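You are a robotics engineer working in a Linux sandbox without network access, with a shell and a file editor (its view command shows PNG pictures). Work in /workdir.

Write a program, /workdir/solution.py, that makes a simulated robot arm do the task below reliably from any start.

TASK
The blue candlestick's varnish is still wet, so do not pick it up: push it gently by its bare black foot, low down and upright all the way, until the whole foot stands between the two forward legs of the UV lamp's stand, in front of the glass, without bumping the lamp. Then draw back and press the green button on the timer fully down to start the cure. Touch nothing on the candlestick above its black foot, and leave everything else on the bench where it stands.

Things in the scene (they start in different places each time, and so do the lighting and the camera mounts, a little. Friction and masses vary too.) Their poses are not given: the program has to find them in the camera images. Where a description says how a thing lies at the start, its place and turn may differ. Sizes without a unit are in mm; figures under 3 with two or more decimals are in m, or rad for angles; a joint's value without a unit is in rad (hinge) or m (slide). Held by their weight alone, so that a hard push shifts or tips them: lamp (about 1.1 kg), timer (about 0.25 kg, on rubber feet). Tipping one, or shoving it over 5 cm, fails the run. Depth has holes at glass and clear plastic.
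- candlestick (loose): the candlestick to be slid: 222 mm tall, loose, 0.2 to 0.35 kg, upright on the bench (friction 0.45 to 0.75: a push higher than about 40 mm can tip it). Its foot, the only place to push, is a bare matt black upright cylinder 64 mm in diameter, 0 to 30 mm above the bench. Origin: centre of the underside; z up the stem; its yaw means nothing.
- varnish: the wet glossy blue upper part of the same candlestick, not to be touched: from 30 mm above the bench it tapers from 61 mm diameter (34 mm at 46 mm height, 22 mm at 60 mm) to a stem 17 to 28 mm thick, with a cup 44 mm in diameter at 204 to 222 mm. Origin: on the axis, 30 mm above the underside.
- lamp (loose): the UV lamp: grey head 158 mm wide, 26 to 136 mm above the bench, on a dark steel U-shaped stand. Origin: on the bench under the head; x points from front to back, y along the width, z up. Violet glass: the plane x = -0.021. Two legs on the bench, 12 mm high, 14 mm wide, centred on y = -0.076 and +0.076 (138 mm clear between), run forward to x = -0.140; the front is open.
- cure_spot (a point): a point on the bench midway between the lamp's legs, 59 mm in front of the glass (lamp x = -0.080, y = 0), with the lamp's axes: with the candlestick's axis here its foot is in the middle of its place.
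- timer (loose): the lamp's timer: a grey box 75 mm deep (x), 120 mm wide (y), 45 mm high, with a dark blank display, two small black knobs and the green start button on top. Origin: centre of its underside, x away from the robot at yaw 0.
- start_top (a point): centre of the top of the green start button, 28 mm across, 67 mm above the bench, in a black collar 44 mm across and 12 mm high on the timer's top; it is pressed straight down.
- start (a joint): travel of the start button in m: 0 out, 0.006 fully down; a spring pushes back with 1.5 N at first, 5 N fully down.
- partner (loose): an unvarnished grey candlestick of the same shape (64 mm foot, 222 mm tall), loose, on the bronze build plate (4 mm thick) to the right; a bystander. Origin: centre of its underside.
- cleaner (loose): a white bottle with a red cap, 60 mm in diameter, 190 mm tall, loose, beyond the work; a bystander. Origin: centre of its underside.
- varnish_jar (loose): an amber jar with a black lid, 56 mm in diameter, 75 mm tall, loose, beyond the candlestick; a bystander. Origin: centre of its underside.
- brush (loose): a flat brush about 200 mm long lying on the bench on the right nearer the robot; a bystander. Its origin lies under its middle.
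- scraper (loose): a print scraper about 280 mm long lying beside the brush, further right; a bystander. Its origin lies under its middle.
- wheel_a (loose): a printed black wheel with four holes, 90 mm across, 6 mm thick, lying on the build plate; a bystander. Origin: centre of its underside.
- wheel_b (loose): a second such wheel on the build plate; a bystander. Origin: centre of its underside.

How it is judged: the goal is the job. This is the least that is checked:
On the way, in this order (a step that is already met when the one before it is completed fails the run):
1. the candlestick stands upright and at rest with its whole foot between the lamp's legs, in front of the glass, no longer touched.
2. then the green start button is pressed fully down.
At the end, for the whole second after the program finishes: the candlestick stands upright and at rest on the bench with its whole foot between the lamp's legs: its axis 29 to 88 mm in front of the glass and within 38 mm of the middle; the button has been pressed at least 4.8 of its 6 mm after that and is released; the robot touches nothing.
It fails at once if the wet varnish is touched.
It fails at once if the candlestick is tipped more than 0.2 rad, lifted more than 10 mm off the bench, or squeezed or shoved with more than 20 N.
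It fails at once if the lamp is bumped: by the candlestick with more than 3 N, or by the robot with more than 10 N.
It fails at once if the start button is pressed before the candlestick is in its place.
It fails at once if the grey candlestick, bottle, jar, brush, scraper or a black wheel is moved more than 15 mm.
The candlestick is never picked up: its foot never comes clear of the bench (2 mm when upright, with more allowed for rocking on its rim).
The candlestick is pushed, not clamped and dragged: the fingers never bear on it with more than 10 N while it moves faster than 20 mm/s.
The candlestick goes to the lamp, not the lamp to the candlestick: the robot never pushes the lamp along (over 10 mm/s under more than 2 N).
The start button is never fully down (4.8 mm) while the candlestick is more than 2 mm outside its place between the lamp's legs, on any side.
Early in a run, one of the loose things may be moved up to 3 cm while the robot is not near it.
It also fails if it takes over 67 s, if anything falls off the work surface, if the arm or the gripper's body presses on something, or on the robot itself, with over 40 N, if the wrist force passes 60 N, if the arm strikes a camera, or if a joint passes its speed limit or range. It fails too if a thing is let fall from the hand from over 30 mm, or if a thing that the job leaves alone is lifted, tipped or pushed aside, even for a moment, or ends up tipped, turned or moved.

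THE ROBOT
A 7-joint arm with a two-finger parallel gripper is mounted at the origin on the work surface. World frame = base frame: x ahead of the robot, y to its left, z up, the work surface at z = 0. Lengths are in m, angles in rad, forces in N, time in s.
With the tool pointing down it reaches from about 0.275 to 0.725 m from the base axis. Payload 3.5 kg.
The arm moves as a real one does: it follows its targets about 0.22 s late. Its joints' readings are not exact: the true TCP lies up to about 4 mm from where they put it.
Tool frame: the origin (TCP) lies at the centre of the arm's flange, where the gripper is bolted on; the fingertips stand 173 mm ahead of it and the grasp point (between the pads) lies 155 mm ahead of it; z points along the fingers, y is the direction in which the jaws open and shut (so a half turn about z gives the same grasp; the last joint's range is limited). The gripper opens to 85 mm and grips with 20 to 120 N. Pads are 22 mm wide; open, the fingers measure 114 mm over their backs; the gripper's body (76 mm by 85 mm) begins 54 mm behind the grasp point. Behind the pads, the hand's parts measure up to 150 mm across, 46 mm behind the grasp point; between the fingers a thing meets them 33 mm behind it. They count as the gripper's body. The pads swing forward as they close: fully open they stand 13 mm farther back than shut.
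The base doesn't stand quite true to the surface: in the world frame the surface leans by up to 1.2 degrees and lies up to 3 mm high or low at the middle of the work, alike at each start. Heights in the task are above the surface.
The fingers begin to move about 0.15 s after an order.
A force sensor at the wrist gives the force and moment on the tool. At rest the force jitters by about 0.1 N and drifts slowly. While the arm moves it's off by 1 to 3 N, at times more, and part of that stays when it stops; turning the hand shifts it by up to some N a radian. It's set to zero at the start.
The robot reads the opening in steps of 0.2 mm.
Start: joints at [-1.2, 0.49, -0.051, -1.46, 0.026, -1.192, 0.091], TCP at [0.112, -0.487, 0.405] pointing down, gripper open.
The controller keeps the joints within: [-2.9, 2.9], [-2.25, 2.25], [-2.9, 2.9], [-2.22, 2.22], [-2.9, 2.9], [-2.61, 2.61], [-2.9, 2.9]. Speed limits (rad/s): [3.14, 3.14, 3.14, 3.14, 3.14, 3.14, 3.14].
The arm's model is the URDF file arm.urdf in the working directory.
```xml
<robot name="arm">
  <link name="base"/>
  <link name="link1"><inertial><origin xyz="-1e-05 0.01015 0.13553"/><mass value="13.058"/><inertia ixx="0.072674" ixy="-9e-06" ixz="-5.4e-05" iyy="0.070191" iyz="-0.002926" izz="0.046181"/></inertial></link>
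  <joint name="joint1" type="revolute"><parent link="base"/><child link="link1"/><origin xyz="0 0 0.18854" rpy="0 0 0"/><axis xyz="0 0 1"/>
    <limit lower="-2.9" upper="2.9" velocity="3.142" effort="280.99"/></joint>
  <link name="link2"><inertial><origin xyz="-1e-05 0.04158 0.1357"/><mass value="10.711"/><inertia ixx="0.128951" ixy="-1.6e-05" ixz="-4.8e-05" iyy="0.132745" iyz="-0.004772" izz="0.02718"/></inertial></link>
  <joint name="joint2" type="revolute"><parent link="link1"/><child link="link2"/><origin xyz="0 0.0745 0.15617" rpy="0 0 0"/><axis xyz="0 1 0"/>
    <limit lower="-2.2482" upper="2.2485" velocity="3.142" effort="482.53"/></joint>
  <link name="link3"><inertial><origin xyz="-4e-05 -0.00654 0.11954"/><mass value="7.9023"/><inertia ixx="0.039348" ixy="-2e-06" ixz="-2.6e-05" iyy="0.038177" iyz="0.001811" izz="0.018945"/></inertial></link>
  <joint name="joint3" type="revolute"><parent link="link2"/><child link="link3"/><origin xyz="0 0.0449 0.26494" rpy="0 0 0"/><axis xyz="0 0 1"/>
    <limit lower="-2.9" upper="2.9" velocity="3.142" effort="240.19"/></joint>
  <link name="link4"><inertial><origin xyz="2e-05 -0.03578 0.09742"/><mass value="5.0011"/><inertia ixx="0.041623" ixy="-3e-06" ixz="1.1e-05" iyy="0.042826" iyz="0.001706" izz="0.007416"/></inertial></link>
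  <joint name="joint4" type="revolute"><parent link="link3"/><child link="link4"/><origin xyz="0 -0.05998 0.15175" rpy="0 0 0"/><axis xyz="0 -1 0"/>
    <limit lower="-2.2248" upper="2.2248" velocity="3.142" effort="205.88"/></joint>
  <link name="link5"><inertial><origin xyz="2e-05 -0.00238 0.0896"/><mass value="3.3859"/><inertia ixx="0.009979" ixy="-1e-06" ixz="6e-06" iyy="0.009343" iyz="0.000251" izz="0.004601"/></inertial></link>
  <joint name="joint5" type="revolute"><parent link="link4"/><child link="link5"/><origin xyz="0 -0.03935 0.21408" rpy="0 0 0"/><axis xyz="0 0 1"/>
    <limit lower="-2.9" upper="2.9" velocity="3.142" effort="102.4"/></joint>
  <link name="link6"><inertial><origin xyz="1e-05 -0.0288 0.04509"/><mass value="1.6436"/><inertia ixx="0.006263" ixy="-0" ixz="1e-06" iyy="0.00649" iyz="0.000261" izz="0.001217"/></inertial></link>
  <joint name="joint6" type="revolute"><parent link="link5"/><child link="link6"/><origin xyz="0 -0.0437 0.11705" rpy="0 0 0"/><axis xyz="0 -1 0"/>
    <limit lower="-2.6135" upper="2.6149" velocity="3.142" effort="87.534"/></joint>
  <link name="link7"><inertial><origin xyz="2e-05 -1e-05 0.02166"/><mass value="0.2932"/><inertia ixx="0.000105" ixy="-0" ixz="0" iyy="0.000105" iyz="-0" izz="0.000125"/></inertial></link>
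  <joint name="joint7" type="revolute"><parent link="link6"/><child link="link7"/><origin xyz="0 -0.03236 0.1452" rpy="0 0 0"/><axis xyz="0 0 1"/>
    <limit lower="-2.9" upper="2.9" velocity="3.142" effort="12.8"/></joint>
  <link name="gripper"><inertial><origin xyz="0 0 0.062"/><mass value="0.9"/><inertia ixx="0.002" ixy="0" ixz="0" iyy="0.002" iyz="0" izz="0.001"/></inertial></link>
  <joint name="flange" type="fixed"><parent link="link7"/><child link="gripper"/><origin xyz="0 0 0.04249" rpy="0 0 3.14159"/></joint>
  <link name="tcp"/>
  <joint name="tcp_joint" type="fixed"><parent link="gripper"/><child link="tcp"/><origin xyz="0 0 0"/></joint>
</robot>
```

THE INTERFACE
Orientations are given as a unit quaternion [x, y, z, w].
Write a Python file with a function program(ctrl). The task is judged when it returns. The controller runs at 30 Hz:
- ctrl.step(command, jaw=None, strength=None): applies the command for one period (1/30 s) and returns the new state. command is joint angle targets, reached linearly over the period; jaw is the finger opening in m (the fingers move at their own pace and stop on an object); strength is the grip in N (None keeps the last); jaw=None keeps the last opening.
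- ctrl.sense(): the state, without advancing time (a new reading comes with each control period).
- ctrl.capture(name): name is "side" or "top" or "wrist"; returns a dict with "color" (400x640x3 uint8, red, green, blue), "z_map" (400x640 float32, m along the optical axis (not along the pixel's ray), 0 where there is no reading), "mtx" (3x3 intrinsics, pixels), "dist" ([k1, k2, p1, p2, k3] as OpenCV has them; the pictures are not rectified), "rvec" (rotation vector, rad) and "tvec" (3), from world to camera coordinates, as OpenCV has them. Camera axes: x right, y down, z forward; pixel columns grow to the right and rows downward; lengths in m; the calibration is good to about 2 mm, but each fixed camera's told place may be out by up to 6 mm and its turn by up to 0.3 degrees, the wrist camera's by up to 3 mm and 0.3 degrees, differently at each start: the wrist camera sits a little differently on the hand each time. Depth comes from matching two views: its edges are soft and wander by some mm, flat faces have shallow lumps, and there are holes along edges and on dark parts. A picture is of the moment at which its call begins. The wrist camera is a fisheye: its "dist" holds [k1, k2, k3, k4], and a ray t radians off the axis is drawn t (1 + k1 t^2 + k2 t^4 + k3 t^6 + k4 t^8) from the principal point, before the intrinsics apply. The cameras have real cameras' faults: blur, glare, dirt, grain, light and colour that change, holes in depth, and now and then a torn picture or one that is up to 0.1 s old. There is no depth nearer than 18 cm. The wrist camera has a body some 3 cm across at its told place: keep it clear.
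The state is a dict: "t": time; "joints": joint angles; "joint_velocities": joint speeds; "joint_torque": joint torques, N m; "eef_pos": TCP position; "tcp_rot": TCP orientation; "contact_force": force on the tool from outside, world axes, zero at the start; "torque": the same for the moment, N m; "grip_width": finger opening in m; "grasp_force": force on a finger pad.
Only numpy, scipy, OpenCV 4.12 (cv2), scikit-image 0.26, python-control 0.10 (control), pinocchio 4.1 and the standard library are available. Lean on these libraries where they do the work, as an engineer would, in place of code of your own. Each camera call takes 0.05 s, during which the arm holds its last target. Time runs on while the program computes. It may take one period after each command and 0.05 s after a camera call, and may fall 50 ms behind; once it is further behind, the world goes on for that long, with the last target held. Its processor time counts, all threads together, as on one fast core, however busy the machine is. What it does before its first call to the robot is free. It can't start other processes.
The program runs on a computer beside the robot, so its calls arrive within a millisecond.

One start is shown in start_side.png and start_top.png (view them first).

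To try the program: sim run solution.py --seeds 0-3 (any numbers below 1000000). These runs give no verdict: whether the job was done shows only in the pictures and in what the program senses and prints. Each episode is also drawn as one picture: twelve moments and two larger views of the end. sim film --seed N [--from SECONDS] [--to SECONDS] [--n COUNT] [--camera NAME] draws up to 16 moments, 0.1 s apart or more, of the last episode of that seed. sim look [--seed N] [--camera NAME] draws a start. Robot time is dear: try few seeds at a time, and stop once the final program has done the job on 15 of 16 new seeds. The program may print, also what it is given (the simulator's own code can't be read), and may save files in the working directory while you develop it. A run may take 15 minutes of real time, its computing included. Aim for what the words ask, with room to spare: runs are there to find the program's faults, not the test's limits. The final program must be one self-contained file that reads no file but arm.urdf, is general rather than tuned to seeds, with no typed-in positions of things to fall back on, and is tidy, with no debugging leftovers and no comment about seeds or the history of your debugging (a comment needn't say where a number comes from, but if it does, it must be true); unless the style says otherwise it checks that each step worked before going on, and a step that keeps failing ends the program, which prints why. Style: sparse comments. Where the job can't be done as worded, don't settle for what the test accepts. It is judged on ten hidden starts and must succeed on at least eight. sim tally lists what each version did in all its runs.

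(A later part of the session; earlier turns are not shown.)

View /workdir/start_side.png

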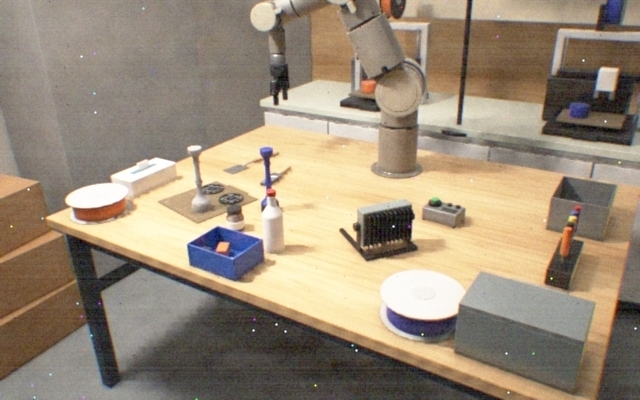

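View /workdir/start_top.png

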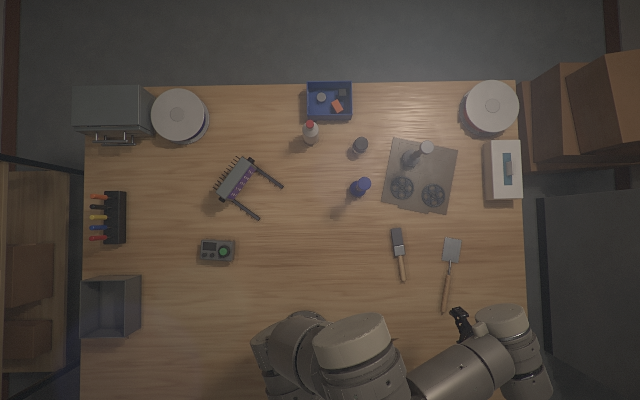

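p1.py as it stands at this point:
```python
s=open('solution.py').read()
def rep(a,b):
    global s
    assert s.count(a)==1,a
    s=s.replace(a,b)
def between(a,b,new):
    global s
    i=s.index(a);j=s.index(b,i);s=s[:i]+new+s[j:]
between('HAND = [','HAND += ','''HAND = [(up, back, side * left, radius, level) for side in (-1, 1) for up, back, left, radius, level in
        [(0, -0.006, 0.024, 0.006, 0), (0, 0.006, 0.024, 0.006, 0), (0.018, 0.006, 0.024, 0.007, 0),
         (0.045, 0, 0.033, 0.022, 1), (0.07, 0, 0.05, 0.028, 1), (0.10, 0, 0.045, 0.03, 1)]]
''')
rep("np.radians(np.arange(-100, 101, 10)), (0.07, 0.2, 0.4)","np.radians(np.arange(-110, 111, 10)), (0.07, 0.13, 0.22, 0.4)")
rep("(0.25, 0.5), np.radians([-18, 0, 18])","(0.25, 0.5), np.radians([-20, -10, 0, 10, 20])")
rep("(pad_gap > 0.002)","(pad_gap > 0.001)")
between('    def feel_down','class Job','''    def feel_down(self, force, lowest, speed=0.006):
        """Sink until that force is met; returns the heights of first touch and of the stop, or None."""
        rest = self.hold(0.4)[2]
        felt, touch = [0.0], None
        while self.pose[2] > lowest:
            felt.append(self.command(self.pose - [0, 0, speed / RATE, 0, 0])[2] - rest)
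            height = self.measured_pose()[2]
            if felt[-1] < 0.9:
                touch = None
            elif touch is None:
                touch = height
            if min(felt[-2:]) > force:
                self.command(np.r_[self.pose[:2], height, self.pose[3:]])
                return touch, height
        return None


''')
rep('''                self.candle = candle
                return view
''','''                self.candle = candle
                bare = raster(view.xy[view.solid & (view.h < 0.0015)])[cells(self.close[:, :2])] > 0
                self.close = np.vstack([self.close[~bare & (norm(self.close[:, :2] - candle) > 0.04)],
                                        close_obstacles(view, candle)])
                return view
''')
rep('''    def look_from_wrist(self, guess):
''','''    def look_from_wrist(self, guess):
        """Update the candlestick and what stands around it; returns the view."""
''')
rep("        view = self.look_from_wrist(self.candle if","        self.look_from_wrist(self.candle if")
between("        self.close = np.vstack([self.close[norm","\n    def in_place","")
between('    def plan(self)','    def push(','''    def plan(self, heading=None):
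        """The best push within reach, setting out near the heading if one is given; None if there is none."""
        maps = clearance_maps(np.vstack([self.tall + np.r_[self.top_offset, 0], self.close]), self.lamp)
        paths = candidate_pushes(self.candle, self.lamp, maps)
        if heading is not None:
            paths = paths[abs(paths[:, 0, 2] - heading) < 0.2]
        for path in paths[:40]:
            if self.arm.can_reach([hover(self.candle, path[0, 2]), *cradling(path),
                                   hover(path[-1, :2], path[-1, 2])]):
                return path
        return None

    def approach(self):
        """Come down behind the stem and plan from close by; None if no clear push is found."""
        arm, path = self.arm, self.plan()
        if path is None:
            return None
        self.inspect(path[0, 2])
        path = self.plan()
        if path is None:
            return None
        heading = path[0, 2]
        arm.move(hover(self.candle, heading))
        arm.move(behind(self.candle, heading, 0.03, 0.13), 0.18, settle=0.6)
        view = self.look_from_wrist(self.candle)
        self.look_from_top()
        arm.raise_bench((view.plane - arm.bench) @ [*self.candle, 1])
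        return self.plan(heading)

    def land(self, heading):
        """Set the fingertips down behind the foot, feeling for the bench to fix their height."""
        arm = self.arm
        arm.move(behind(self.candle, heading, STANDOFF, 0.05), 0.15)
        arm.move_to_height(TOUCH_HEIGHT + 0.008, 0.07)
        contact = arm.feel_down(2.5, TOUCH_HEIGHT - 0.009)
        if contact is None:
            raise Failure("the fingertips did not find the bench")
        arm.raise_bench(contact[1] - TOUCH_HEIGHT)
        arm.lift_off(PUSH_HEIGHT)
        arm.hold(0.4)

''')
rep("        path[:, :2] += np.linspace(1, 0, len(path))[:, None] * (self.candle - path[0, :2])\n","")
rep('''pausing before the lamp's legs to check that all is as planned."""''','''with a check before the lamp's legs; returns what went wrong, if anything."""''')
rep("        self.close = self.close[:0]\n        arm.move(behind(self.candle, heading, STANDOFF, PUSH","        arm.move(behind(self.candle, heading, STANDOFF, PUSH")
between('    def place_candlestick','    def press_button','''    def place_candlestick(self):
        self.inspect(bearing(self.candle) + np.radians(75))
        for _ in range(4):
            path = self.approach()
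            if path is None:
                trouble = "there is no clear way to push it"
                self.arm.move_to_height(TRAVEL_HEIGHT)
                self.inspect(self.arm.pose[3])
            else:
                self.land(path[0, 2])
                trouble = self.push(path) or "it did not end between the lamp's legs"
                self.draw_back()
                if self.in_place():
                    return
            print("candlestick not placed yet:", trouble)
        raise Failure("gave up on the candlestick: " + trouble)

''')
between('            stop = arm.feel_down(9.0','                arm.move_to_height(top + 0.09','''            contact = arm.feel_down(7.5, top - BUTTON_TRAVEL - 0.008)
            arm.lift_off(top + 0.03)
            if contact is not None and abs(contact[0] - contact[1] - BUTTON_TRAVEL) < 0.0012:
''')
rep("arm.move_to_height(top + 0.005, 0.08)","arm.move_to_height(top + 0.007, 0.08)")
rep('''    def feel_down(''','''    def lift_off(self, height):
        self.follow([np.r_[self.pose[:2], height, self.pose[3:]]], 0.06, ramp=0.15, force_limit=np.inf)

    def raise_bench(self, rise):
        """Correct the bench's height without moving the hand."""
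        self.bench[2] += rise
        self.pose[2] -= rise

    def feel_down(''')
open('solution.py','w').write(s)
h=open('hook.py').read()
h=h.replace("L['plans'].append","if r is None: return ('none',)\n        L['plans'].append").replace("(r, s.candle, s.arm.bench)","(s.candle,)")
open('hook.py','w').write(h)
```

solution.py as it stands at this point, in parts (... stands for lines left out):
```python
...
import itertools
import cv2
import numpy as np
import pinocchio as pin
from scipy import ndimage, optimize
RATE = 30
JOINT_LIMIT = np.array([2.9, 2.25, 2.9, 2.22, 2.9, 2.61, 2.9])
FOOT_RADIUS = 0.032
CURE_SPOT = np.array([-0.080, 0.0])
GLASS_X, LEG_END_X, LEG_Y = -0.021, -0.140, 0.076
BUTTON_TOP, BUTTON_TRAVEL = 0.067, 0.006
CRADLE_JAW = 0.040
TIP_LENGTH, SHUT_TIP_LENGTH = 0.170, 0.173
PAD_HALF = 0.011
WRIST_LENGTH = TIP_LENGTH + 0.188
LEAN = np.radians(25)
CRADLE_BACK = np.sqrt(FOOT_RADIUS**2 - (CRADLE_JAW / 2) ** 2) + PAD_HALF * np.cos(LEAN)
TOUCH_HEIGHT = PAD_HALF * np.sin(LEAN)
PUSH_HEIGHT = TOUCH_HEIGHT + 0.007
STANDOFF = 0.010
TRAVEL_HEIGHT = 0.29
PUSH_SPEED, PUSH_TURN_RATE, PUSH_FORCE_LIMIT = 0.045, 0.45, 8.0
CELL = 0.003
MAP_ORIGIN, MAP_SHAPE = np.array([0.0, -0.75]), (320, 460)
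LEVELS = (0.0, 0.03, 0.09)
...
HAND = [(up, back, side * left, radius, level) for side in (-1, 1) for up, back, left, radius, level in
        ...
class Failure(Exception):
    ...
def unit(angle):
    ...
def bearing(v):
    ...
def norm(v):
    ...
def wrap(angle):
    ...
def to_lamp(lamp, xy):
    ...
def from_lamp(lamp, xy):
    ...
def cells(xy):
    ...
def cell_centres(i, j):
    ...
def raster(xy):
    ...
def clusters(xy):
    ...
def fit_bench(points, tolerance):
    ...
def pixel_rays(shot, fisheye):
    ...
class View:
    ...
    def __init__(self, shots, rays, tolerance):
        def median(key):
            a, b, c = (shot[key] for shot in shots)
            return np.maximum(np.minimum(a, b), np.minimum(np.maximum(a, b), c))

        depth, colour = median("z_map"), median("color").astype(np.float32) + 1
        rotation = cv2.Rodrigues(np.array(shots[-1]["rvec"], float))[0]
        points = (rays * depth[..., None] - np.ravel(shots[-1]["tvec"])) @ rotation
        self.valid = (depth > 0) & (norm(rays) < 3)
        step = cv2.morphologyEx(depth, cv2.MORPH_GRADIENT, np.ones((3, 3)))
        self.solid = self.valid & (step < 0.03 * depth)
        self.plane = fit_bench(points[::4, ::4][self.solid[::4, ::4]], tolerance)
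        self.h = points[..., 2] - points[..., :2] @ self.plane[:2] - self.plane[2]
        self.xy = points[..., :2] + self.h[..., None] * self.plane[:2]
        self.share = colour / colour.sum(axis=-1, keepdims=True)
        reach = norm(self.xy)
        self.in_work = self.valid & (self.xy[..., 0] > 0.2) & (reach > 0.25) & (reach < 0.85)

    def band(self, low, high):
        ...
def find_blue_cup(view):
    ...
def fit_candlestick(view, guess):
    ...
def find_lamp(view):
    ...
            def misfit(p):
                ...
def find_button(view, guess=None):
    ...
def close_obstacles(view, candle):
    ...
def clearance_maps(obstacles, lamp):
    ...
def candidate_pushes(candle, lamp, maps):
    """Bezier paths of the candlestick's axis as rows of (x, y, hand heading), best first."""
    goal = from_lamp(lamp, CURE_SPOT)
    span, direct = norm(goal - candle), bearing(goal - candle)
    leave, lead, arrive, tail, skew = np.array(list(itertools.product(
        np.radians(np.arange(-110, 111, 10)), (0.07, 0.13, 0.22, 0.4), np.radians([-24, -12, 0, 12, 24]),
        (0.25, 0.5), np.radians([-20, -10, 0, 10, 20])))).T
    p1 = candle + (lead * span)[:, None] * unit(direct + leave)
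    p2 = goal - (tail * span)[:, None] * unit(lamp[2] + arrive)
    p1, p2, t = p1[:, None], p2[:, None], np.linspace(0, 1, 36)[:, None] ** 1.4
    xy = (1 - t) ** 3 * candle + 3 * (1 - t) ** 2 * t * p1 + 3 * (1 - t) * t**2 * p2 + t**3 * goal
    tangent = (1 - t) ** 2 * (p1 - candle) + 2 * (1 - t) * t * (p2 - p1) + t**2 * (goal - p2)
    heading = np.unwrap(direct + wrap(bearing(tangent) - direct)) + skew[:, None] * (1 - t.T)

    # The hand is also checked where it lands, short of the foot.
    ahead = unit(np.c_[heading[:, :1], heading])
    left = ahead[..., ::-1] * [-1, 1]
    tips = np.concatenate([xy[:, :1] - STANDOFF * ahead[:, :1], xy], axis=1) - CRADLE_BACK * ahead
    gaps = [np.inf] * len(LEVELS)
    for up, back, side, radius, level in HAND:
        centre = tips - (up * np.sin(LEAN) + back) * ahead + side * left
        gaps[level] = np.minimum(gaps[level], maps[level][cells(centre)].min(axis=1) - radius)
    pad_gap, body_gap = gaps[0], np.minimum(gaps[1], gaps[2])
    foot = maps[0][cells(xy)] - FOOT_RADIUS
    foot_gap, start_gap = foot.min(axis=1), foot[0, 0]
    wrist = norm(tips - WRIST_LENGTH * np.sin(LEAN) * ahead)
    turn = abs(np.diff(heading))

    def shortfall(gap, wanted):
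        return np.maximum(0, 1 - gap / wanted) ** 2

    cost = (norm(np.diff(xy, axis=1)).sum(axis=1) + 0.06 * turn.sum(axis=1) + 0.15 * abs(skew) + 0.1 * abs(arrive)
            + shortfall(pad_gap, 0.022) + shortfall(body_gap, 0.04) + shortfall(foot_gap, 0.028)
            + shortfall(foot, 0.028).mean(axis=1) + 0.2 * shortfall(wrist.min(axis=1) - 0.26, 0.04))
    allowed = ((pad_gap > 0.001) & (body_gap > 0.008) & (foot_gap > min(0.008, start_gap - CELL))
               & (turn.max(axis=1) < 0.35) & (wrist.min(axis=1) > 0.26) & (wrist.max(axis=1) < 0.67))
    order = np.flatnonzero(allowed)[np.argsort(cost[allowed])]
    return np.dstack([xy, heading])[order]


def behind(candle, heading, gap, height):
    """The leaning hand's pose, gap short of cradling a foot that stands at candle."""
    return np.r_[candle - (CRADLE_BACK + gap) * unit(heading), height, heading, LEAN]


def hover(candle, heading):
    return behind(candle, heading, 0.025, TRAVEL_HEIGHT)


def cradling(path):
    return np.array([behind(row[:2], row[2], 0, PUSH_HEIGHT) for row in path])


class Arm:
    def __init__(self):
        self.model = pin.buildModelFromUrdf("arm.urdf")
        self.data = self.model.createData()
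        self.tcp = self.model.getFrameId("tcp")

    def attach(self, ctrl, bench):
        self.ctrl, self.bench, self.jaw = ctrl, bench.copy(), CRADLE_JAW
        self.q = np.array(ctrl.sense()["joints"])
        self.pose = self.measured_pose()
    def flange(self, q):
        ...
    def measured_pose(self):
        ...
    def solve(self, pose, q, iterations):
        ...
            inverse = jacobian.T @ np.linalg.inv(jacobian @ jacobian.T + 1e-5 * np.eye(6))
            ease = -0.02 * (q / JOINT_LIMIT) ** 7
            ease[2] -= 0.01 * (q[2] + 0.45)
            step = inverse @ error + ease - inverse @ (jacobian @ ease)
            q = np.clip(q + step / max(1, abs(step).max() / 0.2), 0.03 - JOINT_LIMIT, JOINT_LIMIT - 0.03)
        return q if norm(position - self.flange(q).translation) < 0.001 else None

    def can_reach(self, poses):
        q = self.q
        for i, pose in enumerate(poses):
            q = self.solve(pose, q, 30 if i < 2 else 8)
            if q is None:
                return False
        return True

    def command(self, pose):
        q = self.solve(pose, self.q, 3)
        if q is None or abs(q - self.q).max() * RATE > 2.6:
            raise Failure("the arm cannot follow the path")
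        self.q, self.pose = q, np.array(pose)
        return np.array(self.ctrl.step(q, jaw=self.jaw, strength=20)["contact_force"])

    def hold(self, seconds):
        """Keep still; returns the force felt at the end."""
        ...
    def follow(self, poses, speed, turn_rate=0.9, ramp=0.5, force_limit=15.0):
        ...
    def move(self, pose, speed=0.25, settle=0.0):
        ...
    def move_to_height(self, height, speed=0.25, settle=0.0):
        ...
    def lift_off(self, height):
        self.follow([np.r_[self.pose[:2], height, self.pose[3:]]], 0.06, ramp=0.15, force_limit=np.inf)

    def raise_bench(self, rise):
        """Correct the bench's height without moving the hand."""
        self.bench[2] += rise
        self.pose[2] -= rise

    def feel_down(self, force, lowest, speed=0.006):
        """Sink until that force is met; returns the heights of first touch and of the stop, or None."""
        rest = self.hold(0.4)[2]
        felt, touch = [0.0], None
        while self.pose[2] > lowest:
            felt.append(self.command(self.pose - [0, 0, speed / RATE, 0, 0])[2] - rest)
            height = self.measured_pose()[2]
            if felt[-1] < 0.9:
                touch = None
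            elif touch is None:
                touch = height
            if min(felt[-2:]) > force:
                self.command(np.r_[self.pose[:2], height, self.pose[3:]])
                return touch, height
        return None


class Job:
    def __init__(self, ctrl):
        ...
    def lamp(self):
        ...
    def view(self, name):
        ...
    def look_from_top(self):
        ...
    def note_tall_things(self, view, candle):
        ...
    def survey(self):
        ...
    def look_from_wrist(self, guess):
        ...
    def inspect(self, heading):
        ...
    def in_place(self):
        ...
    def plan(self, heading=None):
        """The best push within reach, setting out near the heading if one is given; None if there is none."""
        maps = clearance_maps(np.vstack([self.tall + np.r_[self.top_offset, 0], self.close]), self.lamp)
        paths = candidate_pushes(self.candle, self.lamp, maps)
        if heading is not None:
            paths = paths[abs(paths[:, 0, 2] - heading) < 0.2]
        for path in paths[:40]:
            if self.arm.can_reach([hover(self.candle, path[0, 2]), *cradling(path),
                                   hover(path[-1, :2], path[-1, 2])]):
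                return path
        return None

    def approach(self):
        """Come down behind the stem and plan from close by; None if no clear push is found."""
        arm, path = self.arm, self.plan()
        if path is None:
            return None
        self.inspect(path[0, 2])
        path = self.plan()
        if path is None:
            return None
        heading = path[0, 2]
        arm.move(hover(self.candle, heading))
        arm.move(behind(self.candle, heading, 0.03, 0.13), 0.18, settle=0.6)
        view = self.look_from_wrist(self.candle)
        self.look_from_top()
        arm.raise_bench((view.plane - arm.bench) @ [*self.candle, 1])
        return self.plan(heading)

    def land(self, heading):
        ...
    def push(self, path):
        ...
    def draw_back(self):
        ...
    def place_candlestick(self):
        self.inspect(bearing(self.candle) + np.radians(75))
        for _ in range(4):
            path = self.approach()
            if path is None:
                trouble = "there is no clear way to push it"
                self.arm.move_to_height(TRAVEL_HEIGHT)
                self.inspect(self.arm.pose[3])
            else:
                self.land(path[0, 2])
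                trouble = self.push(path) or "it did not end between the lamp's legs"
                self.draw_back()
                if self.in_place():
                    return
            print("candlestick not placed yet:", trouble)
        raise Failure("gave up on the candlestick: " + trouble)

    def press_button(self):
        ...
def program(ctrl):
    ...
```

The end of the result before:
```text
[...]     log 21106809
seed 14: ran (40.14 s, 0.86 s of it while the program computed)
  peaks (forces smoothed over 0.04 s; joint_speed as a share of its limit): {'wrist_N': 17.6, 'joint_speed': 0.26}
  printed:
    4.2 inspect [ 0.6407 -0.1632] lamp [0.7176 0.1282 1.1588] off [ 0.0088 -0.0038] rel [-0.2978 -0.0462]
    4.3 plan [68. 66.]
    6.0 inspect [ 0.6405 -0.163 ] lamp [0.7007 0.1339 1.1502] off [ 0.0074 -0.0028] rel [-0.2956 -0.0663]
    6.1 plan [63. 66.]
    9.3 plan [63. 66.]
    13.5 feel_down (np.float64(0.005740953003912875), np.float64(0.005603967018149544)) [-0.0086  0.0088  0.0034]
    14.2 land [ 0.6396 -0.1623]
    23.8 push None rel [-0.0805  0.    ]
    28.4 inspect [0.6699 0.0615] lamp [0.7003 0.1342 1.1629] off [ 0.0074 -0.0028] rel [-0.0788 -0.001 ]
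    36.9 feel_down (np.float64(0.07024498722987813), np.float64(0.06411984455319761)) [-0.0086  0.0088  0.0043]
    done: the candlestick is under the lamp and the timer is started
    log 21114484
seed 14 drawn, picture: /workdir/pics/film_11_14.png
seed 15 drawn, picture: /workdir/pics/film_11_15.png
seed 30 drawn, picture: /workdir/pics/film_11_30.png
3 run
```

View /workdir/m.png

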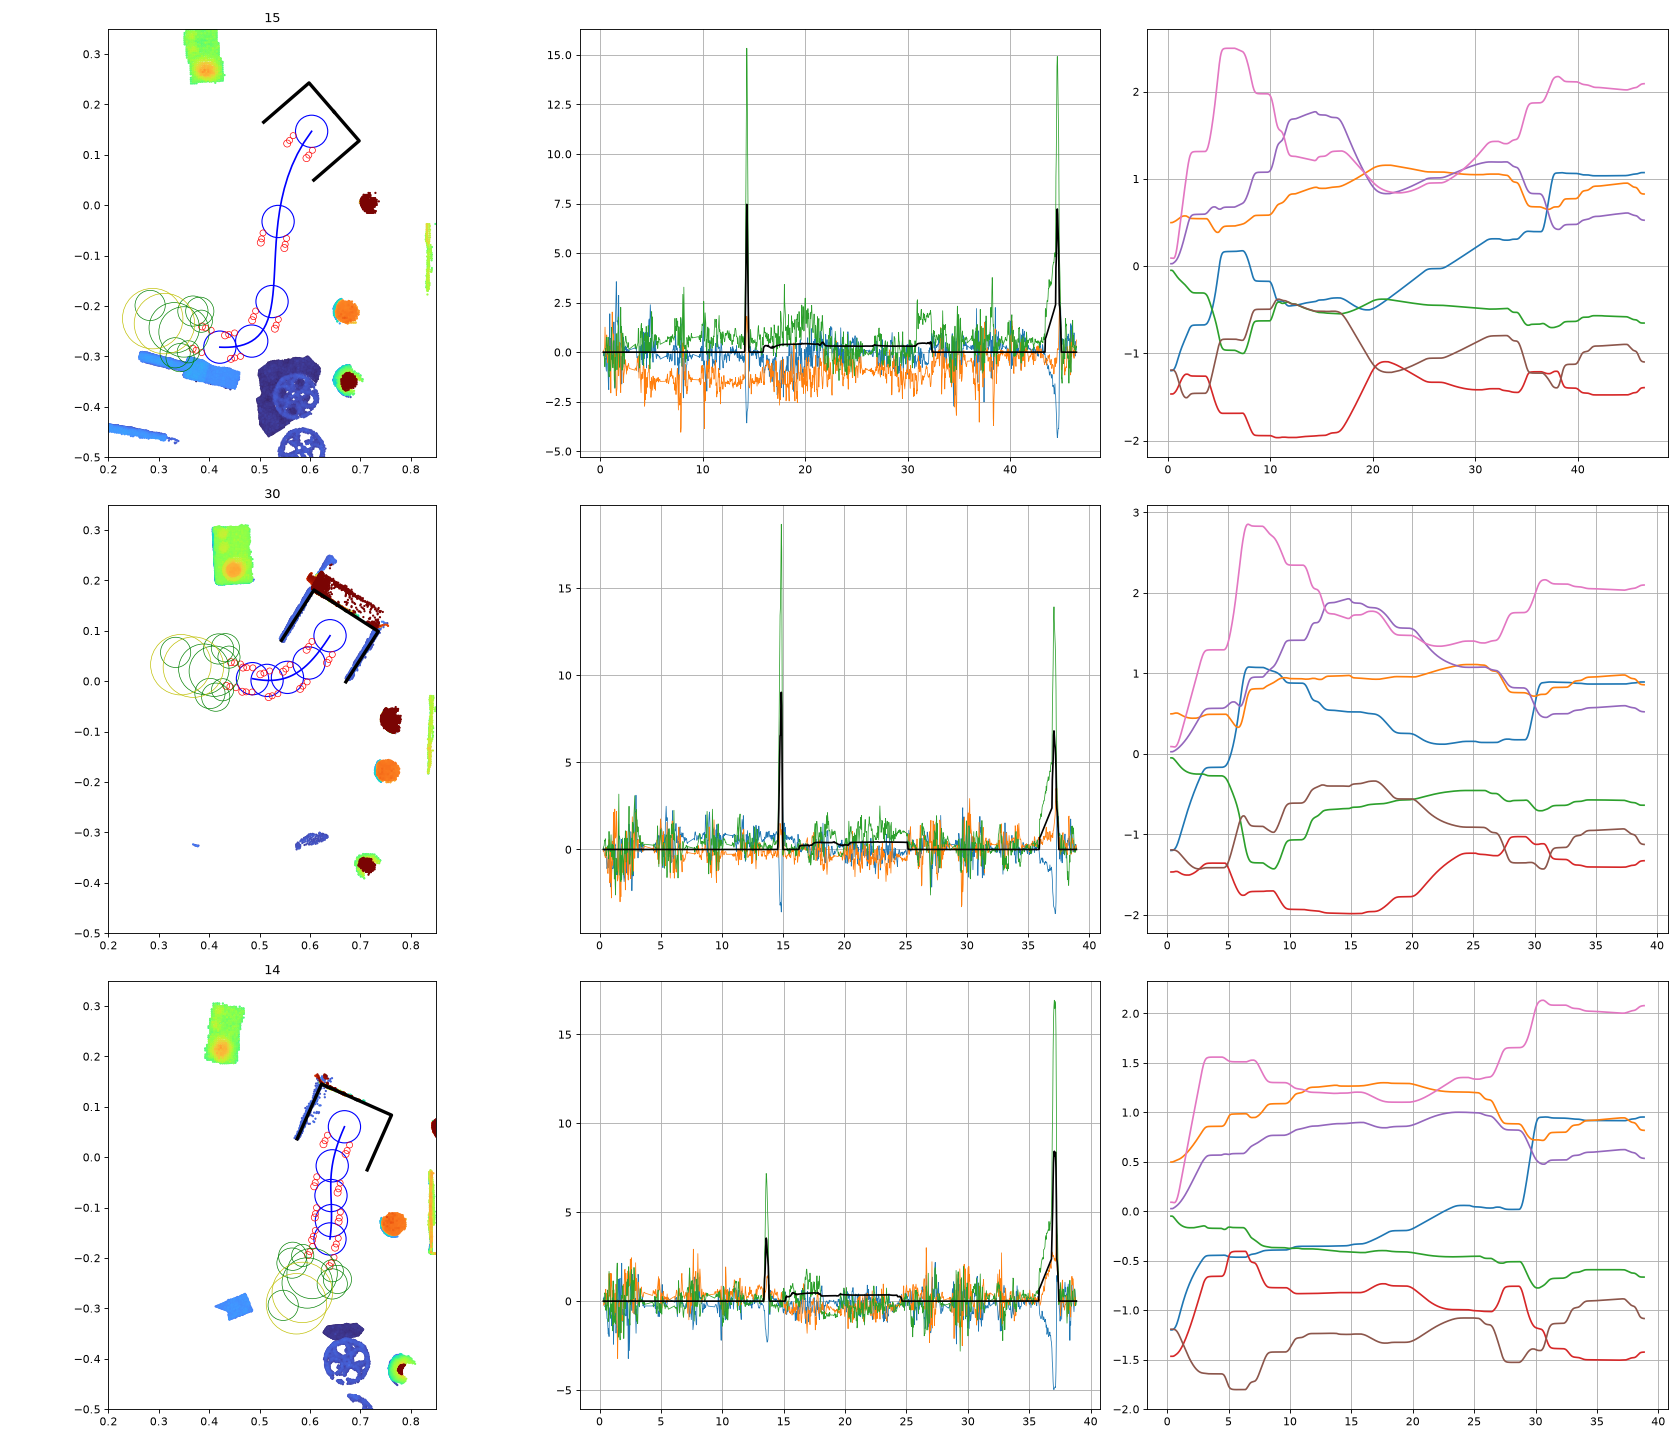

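```bash
cd /workdir; sim film --seed 15 --from 14.5 --to 22 --n 6 --camera wrist; sim film --seed 15 --from 14.5 --to 22 --n 4 --camera side; sim film --seed 15 --from 5 --to 46 --n 4 --camera top
cat > t3.py <<'E'
import numpy as np,solution as S,sys,multiprocessing as mp
class Fake:
    def __init__(s): s.q=np.array([-1.2,0.4977,-0.049,-1.4666,0.0267,-1.192,0.091]);s.Q=[s.q]
    def sense(s): return dict(joints=s.q,contact_force=np.zeros(3))
    def step(s,q,jaw=None,strength=None): s.q=q;s.Q.append(q);return s.sense()
def run(seed):
    r=np.random.default_rng(seed)
    while 1:
        lamp=np.array([r.uniform(.54,.73),r.uniform(.1,.26),r.uniform(.6,1.35)])
        c=S.from_lamp(lamp,np.array([r.uniform(-.54,-.19),r.uniform(-.2,.14)]))
        if .36<c[0]<.68 and -.3<c[1]<.06 and np.hypot(*c)<.7:break
    f=Fake();j=S.Job(f);j.arm.attach(f,np.array([-.009,.01,.004]));j.lamp_in_top=lamp;j.candle=c;a=j.arm;st='hover'
    try:
        a.move(S.hover(c,S.first_heading(c)));st='plan'
        p=j.plan()
        if p is None: raise S.Failure('nopath')
        h=p[0,2];st='h2';a.move(S.hover(c,h));a.hold(.6);st='down';a.move(S.behind(c,h,.03,.13),.18);a.move(S.behind(c,h,.01,.012),.1);st='push'
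        a.follow(S.cradling(p),S.PUSH_SPEED,S.PUSH_TURN_RATE,.9);st='up';a.move(S.hover(p[-1,:2],p[-1,2]));st='btn'
        b=np.array([r.uniform(.31,.47),r.uniform(.18,.33)]);hh=S.bearing(b)+np.radians(45);a.move([*b,.29,hh,0]);a.move([*b,.06,hh,0])
    except S.Failure as e: return seed,st+' '+str(e),c.round(3),S.to_lamp(lamp,c).round(3),lamp.round(2),a.q.round(2)
    Q=np.array(f.Q);return None,abs(Q).max(0),abs(np.diff(Q,axis=0)).max()*30,len(Q)/30
if __name__=='__main__':
    R=mp.Pool(4).map(run,range(400))
    for x in R:
        if x[0] is not None:print(*x)
    ok=[x for x in R if x[0] is None];print(len(ok),np.percentile([x[1] for x in ok],[95,100],axis=0).round(2),np.percentile([x[2] for x in ok],[50,95,100]),max(x[3] for x in ok))
E
python3 - <<'E'
s=open('/workdir/solution.py').read()
s=s.replace("self.inspect(bearing(self.candle) + np.radians(75))","self.inspect(first_heading(self.candle))")
s=s.replace('''def cradling(''','''def first_heading(candle):
    """A heading for the first look that keeps the wrist at a comfortable reach."""
    return bearing(candle) + np.interp(norm(candle), [0.55, 0.70], np.radians([75, 45]))


def cradling(''')
open('/workdir/solution.py','w').write(s)
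E
OMP_NUM_THREADS=1 OPENBLAS_NUM_THREADS=1 python3 t3.py
```

```text
picture: /workdir/pics/part_0_15.png
picture: /workdir/pics/part_1_15.png
picture: /workdir/pics/part_2_15.png
3 plan nopath [ 0.591 -0.236] [-0.336 -0.168] [0.56 0.14 1.2 ] [-0.48  0.69 -0.31 -1.03  0.63 -1.37  1.7 ]
27 plan nopath [ 0.638 -0.113] [-0.223 -0.097] [0.62 0.13 1.25] [-0.27  0.7  -0.3  -1.02  0.63 -1.35  1.75]
44 plan nopath [ 0.553 -0.106] [-0.201 -0.145] [0.56 0.14 0.9 ] [-0.35  0.64 -0.26 -1.11  0.59 -1.47  1.43]
47 plan nopath [ 0.617 -0.254] [-0.36  -0.139] [0.6  0.13 1.24] [-0.46  0.72 -0.33 -0.99  0.64 -1.33  1.82]
58 plan nopath [ 0.654 -0.153] [-0.382 -0.13 ] [0.65 0.25 1.26] [-0.29  0.72 -0.32 -0.99  0.63 -1.32  1.85]
73 plan nopath [ 0.588 -0.079] [-0.195 -0.125] [0.63 0.15 0.8 ] [-0.28  0.66 -0.27 -1.08  0.6  -1.43  1.54]
97 plan nopath [ 0.676 -0.072] [-0.198 -0.139] [0.67 0.17 0.99] [-0.17  0.72 -0.31 -0.98  0.62 -1.31  1.89]
103 plan nopath [0.361 0.043] [-0.239  0.092] [0.6  0.14 0.74] [-0.08  0.27 -0.31 -1.66  0.51 -1.37  1.19]
110 plan nopath [ 0.67  -0.198] [-0.364 -0.118] [0.72 0.18 1.13] [-0.32  0.75 -0.34 -0.95  0.64 -1.29  1.96]
130 plan nopath [ 0.631 -0.25 ] [-0.29 -0.2 ] [0.63 0.1  0.98] [-0.43  0.73 -0.33 -0.98  0.64 -1.31  1.88]
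139 plan nopath [ 0.498 -0.113] [-0.194 -0.142] [0.56 0.12 0.7 ] [-0.39  0.56 -0.28 -1.25  0.58 -1.45  1.33]
154 plan nopath [ 0.604 -0.07 ] [-0.226 -0.125] [0.56 0.18 1.26] [-0.25  0.66 -0.27 -1.06  0.61 -1.41  1.6 ]
156 plan nopath [ 0.651 -0.244] [-0.464 -0.171] [0.68 0.25 1.15] [-0.4   0.75 -0.34 -0.95  0.64 -1.29  1.94]
162 plan nopath [ 0.61  -0.181] [-0.255 -0.199] [0.55 0.14 1.08] [-0.39  0.69 -0.3  -1.03  0.63 -1.37  1.7 ]
163 plan nopath [ 0.657 -0.178] [-0.261 -0.115] [0.69 0.1  1.03] [-0.32  0.73 -0.33 -0.98  0.63 -1.31  1.89]
167 plan nopath [ 0.623 -0.078] [-0.218 -0.096] [0.61 0.16 1.2 ] [-0.24  0.68 -0.29 -1.04  0.62 -1.38  1.67]
189 plan nopath [ 0.609 -0.17 ] [-0.25  -0.152] [0.63 0.12 0.95] [-0.38  0.69 -0.3  -1.04  0.63 -1.38  1.69]
197 plan nopath [ 0.679 -0.124] [-0.34  -0.091] [0.72 0.23 1.2 ] [-0.23  0.74 -0.33 -0.96  0.63 -1.3   1.93]
212 plan nopath [ 0.613 -0.151] [-0.265 -0.141] [0.65 0.15 0.96] [-0.35  0.69 -0.3  -1.04  0.62 -1.38  1.68]
221 plan nopath [ 0.626 -0.177] [-0.305 -0.092] [0.63 0.14 1.28] [-0.36  0.7  -0.31 -1.01  0.63 -1.35  1.76]
236 plan nopath [ 0.592 -0.261] [-0.339 -0.153] [0.62 0.11 1.07] [-0.5   0.7  -0.31 -1.02  0.64 -1.36  1.74]
243 plan nopath [0.65  0.002] [-0.216 -0.101] [0.63 0.24 1.22] [-0.09  0.69 -0.29 -1.02  0.61 -1.35  1.77]
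257 plan nopath [ 0.672 -0.008] [-0.204 -0.184] [0.61 0.26 1.08] [-0.08  0.71 -0.3  -0.99  0.62 -1.32  1.86]
273 plan nopath [ 0.666 -0.031] [-0.24  -0.122] [0.72 0.23 0.9 ] [-0.12  0.71 -0.3  -1.    0.62 -1.33  1.83]
276 plan nopath [ 0.645 -0.17 ] [-0.241 -0.151] [0.7  0.11 0.83] [-0.33  0.72 -0.32 -0.99  0.63 -1.33  1.83]
282 plan nopath [ 0.665 -0.185] [-0.263 -0.156] [0.68 0.12 0.98] [-0.31  0.74 -0.33 -0.96  0.63 -1.3   1.93]
284 plan nopath [ 0.621 -0.124] [-0.217 -0.078] [0.66 0.1  1.05] [-0.3   0.69 -0.3  -1.04  0.62 -1.37  1.69]
295 plan nopath [ 0.638 -0.138] [-0.223 -0.13 ] [0.57 0.11 1.32] [-0.3   0.7  -0.31 -1.01  0.63 -1.35  1.77]
301 plan nopath [0.399 0.034] [-0.216  0.101] [0.62 0.13 0.86] [-0.1   0.34 -0.3  -1.57  0.53 -1.38  1.22]
302 plan nopath [0.361 0.053] [-0.241  0.136] [0.59 0.21 1.13] [-0.06  0.27 -0.31 -1.66  0.51 -1.37  1.19]
306 plan nopath [ 0.649 -0.213] [-0.306 -0.147] [0.58 0.12 1.34] [-0.37  0.73 -0.33 -0.97  0.64 -1.31  1.89]
307 plan nopath [ 0.665 -0.047] [-0.224 -0.121] [0.66 0.21 1.09] [-0.15  0.71 -0.3  -1.    0.62 -1.33  1.83]
308 plan nopath [ 0.66  -0.194] [-0.364 -0.115] [0.67 0.19 1.24] [-0.33  0.74 -0.33 -0.97  0.64 -1.3   1.91]
309 plan nopath [ 0.623 -0.233] [-0.324 -0.116] [0.58 0.11 1.34] [-0.43  0.72 -0.32 -1.    0.64 -1.33  1.82]
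312 plan nopath [ 0.364 -0.012] [-0.209  0.139] [0.59 0.1  1.06] [-0.21  0.28 -0.34 -1.65  0.52 -1.38  1.18]
318 plan nopath [ 0.638 -0.277] [-0.504 -0.046] [0.72 0.22 1.31] [-0.44  0.75 -0.35 -0.95  0.64 -1.29  1.95]
333 plan nopath [ 0.68  -0.082] [-0.253 -0.176] [0.66 0.23 1.04] [-0.17  0.73 -0.32 -0.97  0.62 -1.3   1.91]
339 plan nopath [ 0.66  -0.023] [-0.24  -0.135] [0.6  0.24 1.3 ] [-0.12  0.7  -0.3  -1.01  0.62 -1.33  1.81]
341 plan nopath [ 0.674 -0.101] [-0.218 -0.176] [0.66 0.18 0.96] [-0.21  0.73 -0.32 -0.98  0.63 -1.31  1.89]
347 down the arm cannot follow the path [0.552 0.001] [-0.198  0.115] [0.71 0.17 1.33] [ 0.35  1.72 -2.65 -1.32  2.   -2.11  2.87]
354 down the arm cannot follow the path [0.448 0.053] [-0.205  0.087] [0.66 0.13 0.75] [ 0.33  1.75 -2.87 -1.65  1.93 -2.42  2.87]
357 plan nopath [ 0.552 -0.103] [-0.191 -0.162] [0.59 0.14 0.7 ] [-0.35  0.64 -0.26 -1.11  0.59 -1.47  1.42]
372 plan nopath [ 0.624 -0.12 ] [-0.218 -0.187] [0.68 0.16 0.67] [-0.29  0.69 -0.29 -1.03  0.62 -1.37  1.7 ]
357 [[1.3  1.3  0.94 2.04 1.63 1.96 2.27]
 [1.34 2.22 2.58 2.12 2.08 2.17 2.87]] [0.88249011 1.1311943  2.28374186] 23.833333333333332
```

View /workdir/pics/part_0_15.png

View /workdir/pics/part_1_15.png

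View /workdir/pics/part_2_15.png

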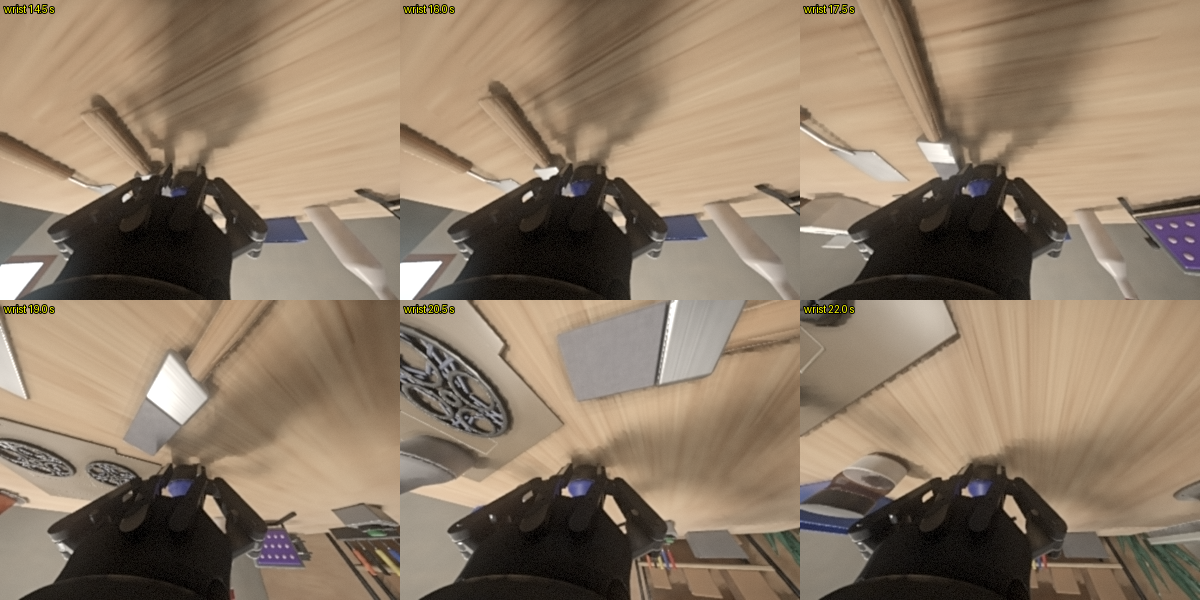

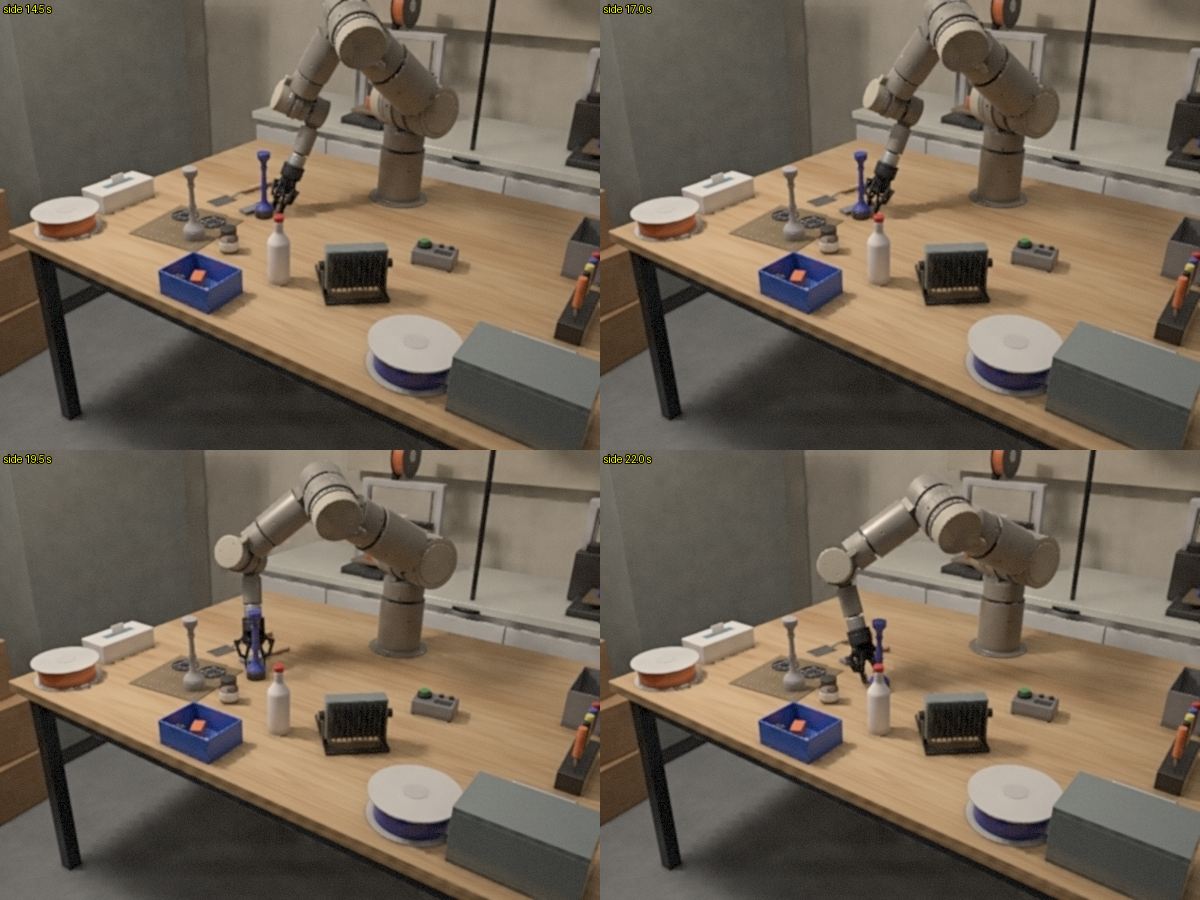

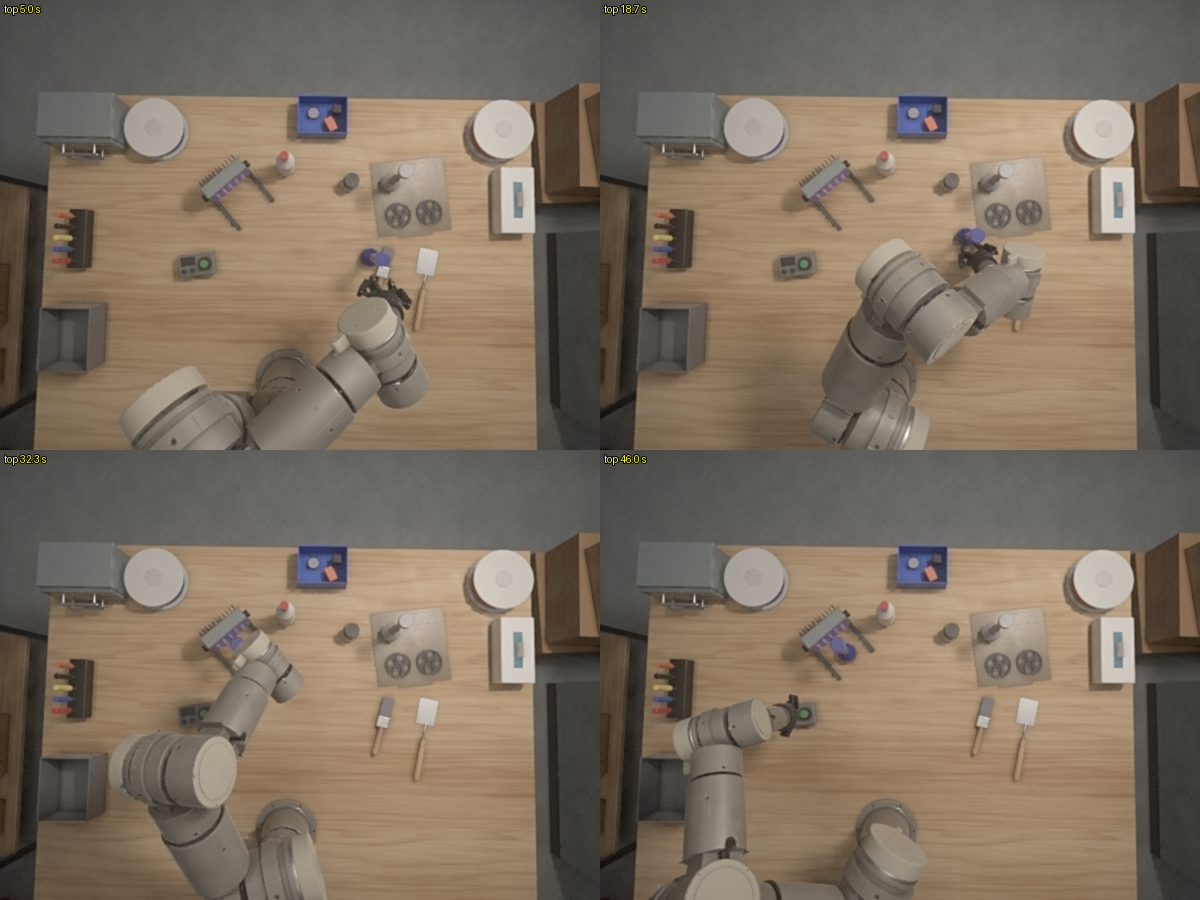

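```bash
cd /workdir; cat > p2.py <<'E'
exec(open('p1.py').read().split("between('HAND = ['")[0])
between('def hover(','def first_heading','''def hover(candle, heading):
    """High behind the candlestick, leaning less where the wrist would run out of reach."""
    pose = behind(candle, heading, 0.025, TRAVEL_HEIGHT)
    while pose[4] > 0 and norm(pose[:2] - WRIST_LENGTH * np.sin(pose[4]) * unit(heading)) > 0.66:
        pose[4] -= 0.02
    return pose


def beside_stem(candle, heading):
    return behind(candle, heading, 0.03, 0.13)


''')
rep("+ 0.2 * shortfall(wrist.min(axis=1) - 0.26, 0.04))","+ 0.2 * shortfall(wrist.min(axis=1) - 0.26, 0.04)\n            + 0.2 * shortfall(0.725 - wrist.max(axis=1), 0.06))")
rep("(wrist.max(axis=1) < 0.67)","(wrist.max(axis=1) < 0.725)")
rep('''    return np.dstack([xy, heading])[order]''','''    distinct = np.unique(heading[order, 0].round(2), return_index=True)[1]
    return np.dstack([xy, heading])[order[np.sort(distinct)]]''')
rep("(x, y, hand heading), best first.","(x, y, hand heading): one per first heading, best first.")
rep('''"""Bezier paths of the candlestick's axis as rows''','''"""Clear Bezier paths for the candlestick, as rows''')
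between('    def can_reach','    def command','''    def can_reach(self, poses):
        """Rehearse the motion, refusing it if the upper arm would have to twist far."""
        q = self.q
        for start, end in itertools.pairwise([self.pose, *poses]):
            count = 1 + int(max(norm(end[:3] - start[:3]) / 0.02, norm(end[3:] - start[3:]) / 0.1))
            for pose in np.linspace(start, end, count + 1)[1:]:
                q = self.solve(pose, q, 8)
                if q is None or abs(q[2]) > 1.7:
                    return False
        return True

''')
between("        for path in paths[:40]:","                return path","""        for path in paths:
            lead_in = [hover(self.candle, path[0, 2]), beside_stem(self.candle, path[0, 2])] if heading is None else []
            if self.arm.can_reach([*lead_in, *cradling(path), hover(path[-1, :2], path[-1, 2])]):
""")
rep("arm.move(behind(self.candle, heading, 0.03, 0.13), 0.18","arm.move(beside_stem(self.candle, heading), 0.18")
rep("speed=0.006):","speed=0.0045):")
rep("(reach < 0.85)","(reach < 0.9)")
open('solution.py','w').write(s)
E
python3 p2.py; python3 --version
sed -i 's/if .36<c\[0\]<.68/if abs(S.to_lamp(lamp,c)[1])<.47*abs(S.to_lamp(lamp,c)[0])+.02 and .36<c[0]<.68/; s/S.behind(c,h,.03,.13)/S.beside_stem(c,h)/; s/range(400)/range(600)/' t3.py
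OMP_NUM_THREADS=1 OPENBLAS_NUM_THREADS=1 python3 t3.py
```

```text
Python 3.13.15
27 plan nopath [ 0.638 -0.113] [-0.223 -0.097] [0.62 0.13 1.25] [-0.27  0.7  -0.3  -1.02  0.63 -1.35  1.75]
73 plan nopath [0.408 0.045] [-0.216  0.08 ] [0.61 0.16 0.9 ] [-0.08  0.35 -0.29 -1.54  0.54 -1.39  1.23]
103 plan nopath [0.361 0.043] [-0.239  0.092] [0.6  0.14 0.74] [-0.08  0.27 -0.31 -1.66  0.51 -1.37  1.19]
110 h2 the arm cannot follow the path [ 0.67  -0.198] [-0.364 -0.118] [0.72 0.18 1.13] [-0.32  1.2  -0.24  0.03  0.3  -1.96  1.75]
189 plan nopath [ 0.599 -0.028] [-0.205 -0.102] [0.55 0.2  1.33] [-0.19  0.66 -0.26 -1.07  0.6  -1.42  1.57]
301 plan nopath [0.399 0.034] [-0.216  0.101] [0.62 0.13 0.86] [-0.1   0.34 -0.3  -1.57  0.53 -1.38  1.22]
306 plan nopath [ 0.649 -0.213] [-0.306 -0.147] [0.58 0.12 1.34] [-0.37  0.73 -0.33 -0.97  0.64 -1.31  1.89]
307 plan nopath [ 0.665 -0.047] [-0.224 -0.121] [0.66 0.21 1.09] [-0.15  0.71 -0.3  -1.    0.62 -1.33  1.83]
408 plan nopath [ 0.657 -0.012] [-0.201 -0.087] [0.67 0.21 1.09] [-0.11  0.7  -0.29 -1.01  0.61 -1.34  1.8 ]
471 plan nopath [0.41  0.016] [-0.213  0.066] [0.62 0.1  0.7 ] [-0.14  0.36 -0.3  -1.54  0.54 -1.39  1.23]
490 plan nopath [0.407 0.036] [-0.199  0.094] [0.57 0.18 1.16] [-0.1   0.35 -0.3  -1.55  0.54 -1.39  1.23]
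565 plan nopath [ 0.676 -0.102] [-0.271 -0.113] [0.63 0.19 1.33] [-0.2   0.73 -0.32 -0.97  0.63 -1.31  1.9 ]
588 [[1.29 1.34 0.91 2.04 1.6  1.9  2.24]
 [1.33 1.45 1.72 2.12 1.92 2.02 2.87]] [0.88062354 1.13198088 1.76039821] 24.2
```

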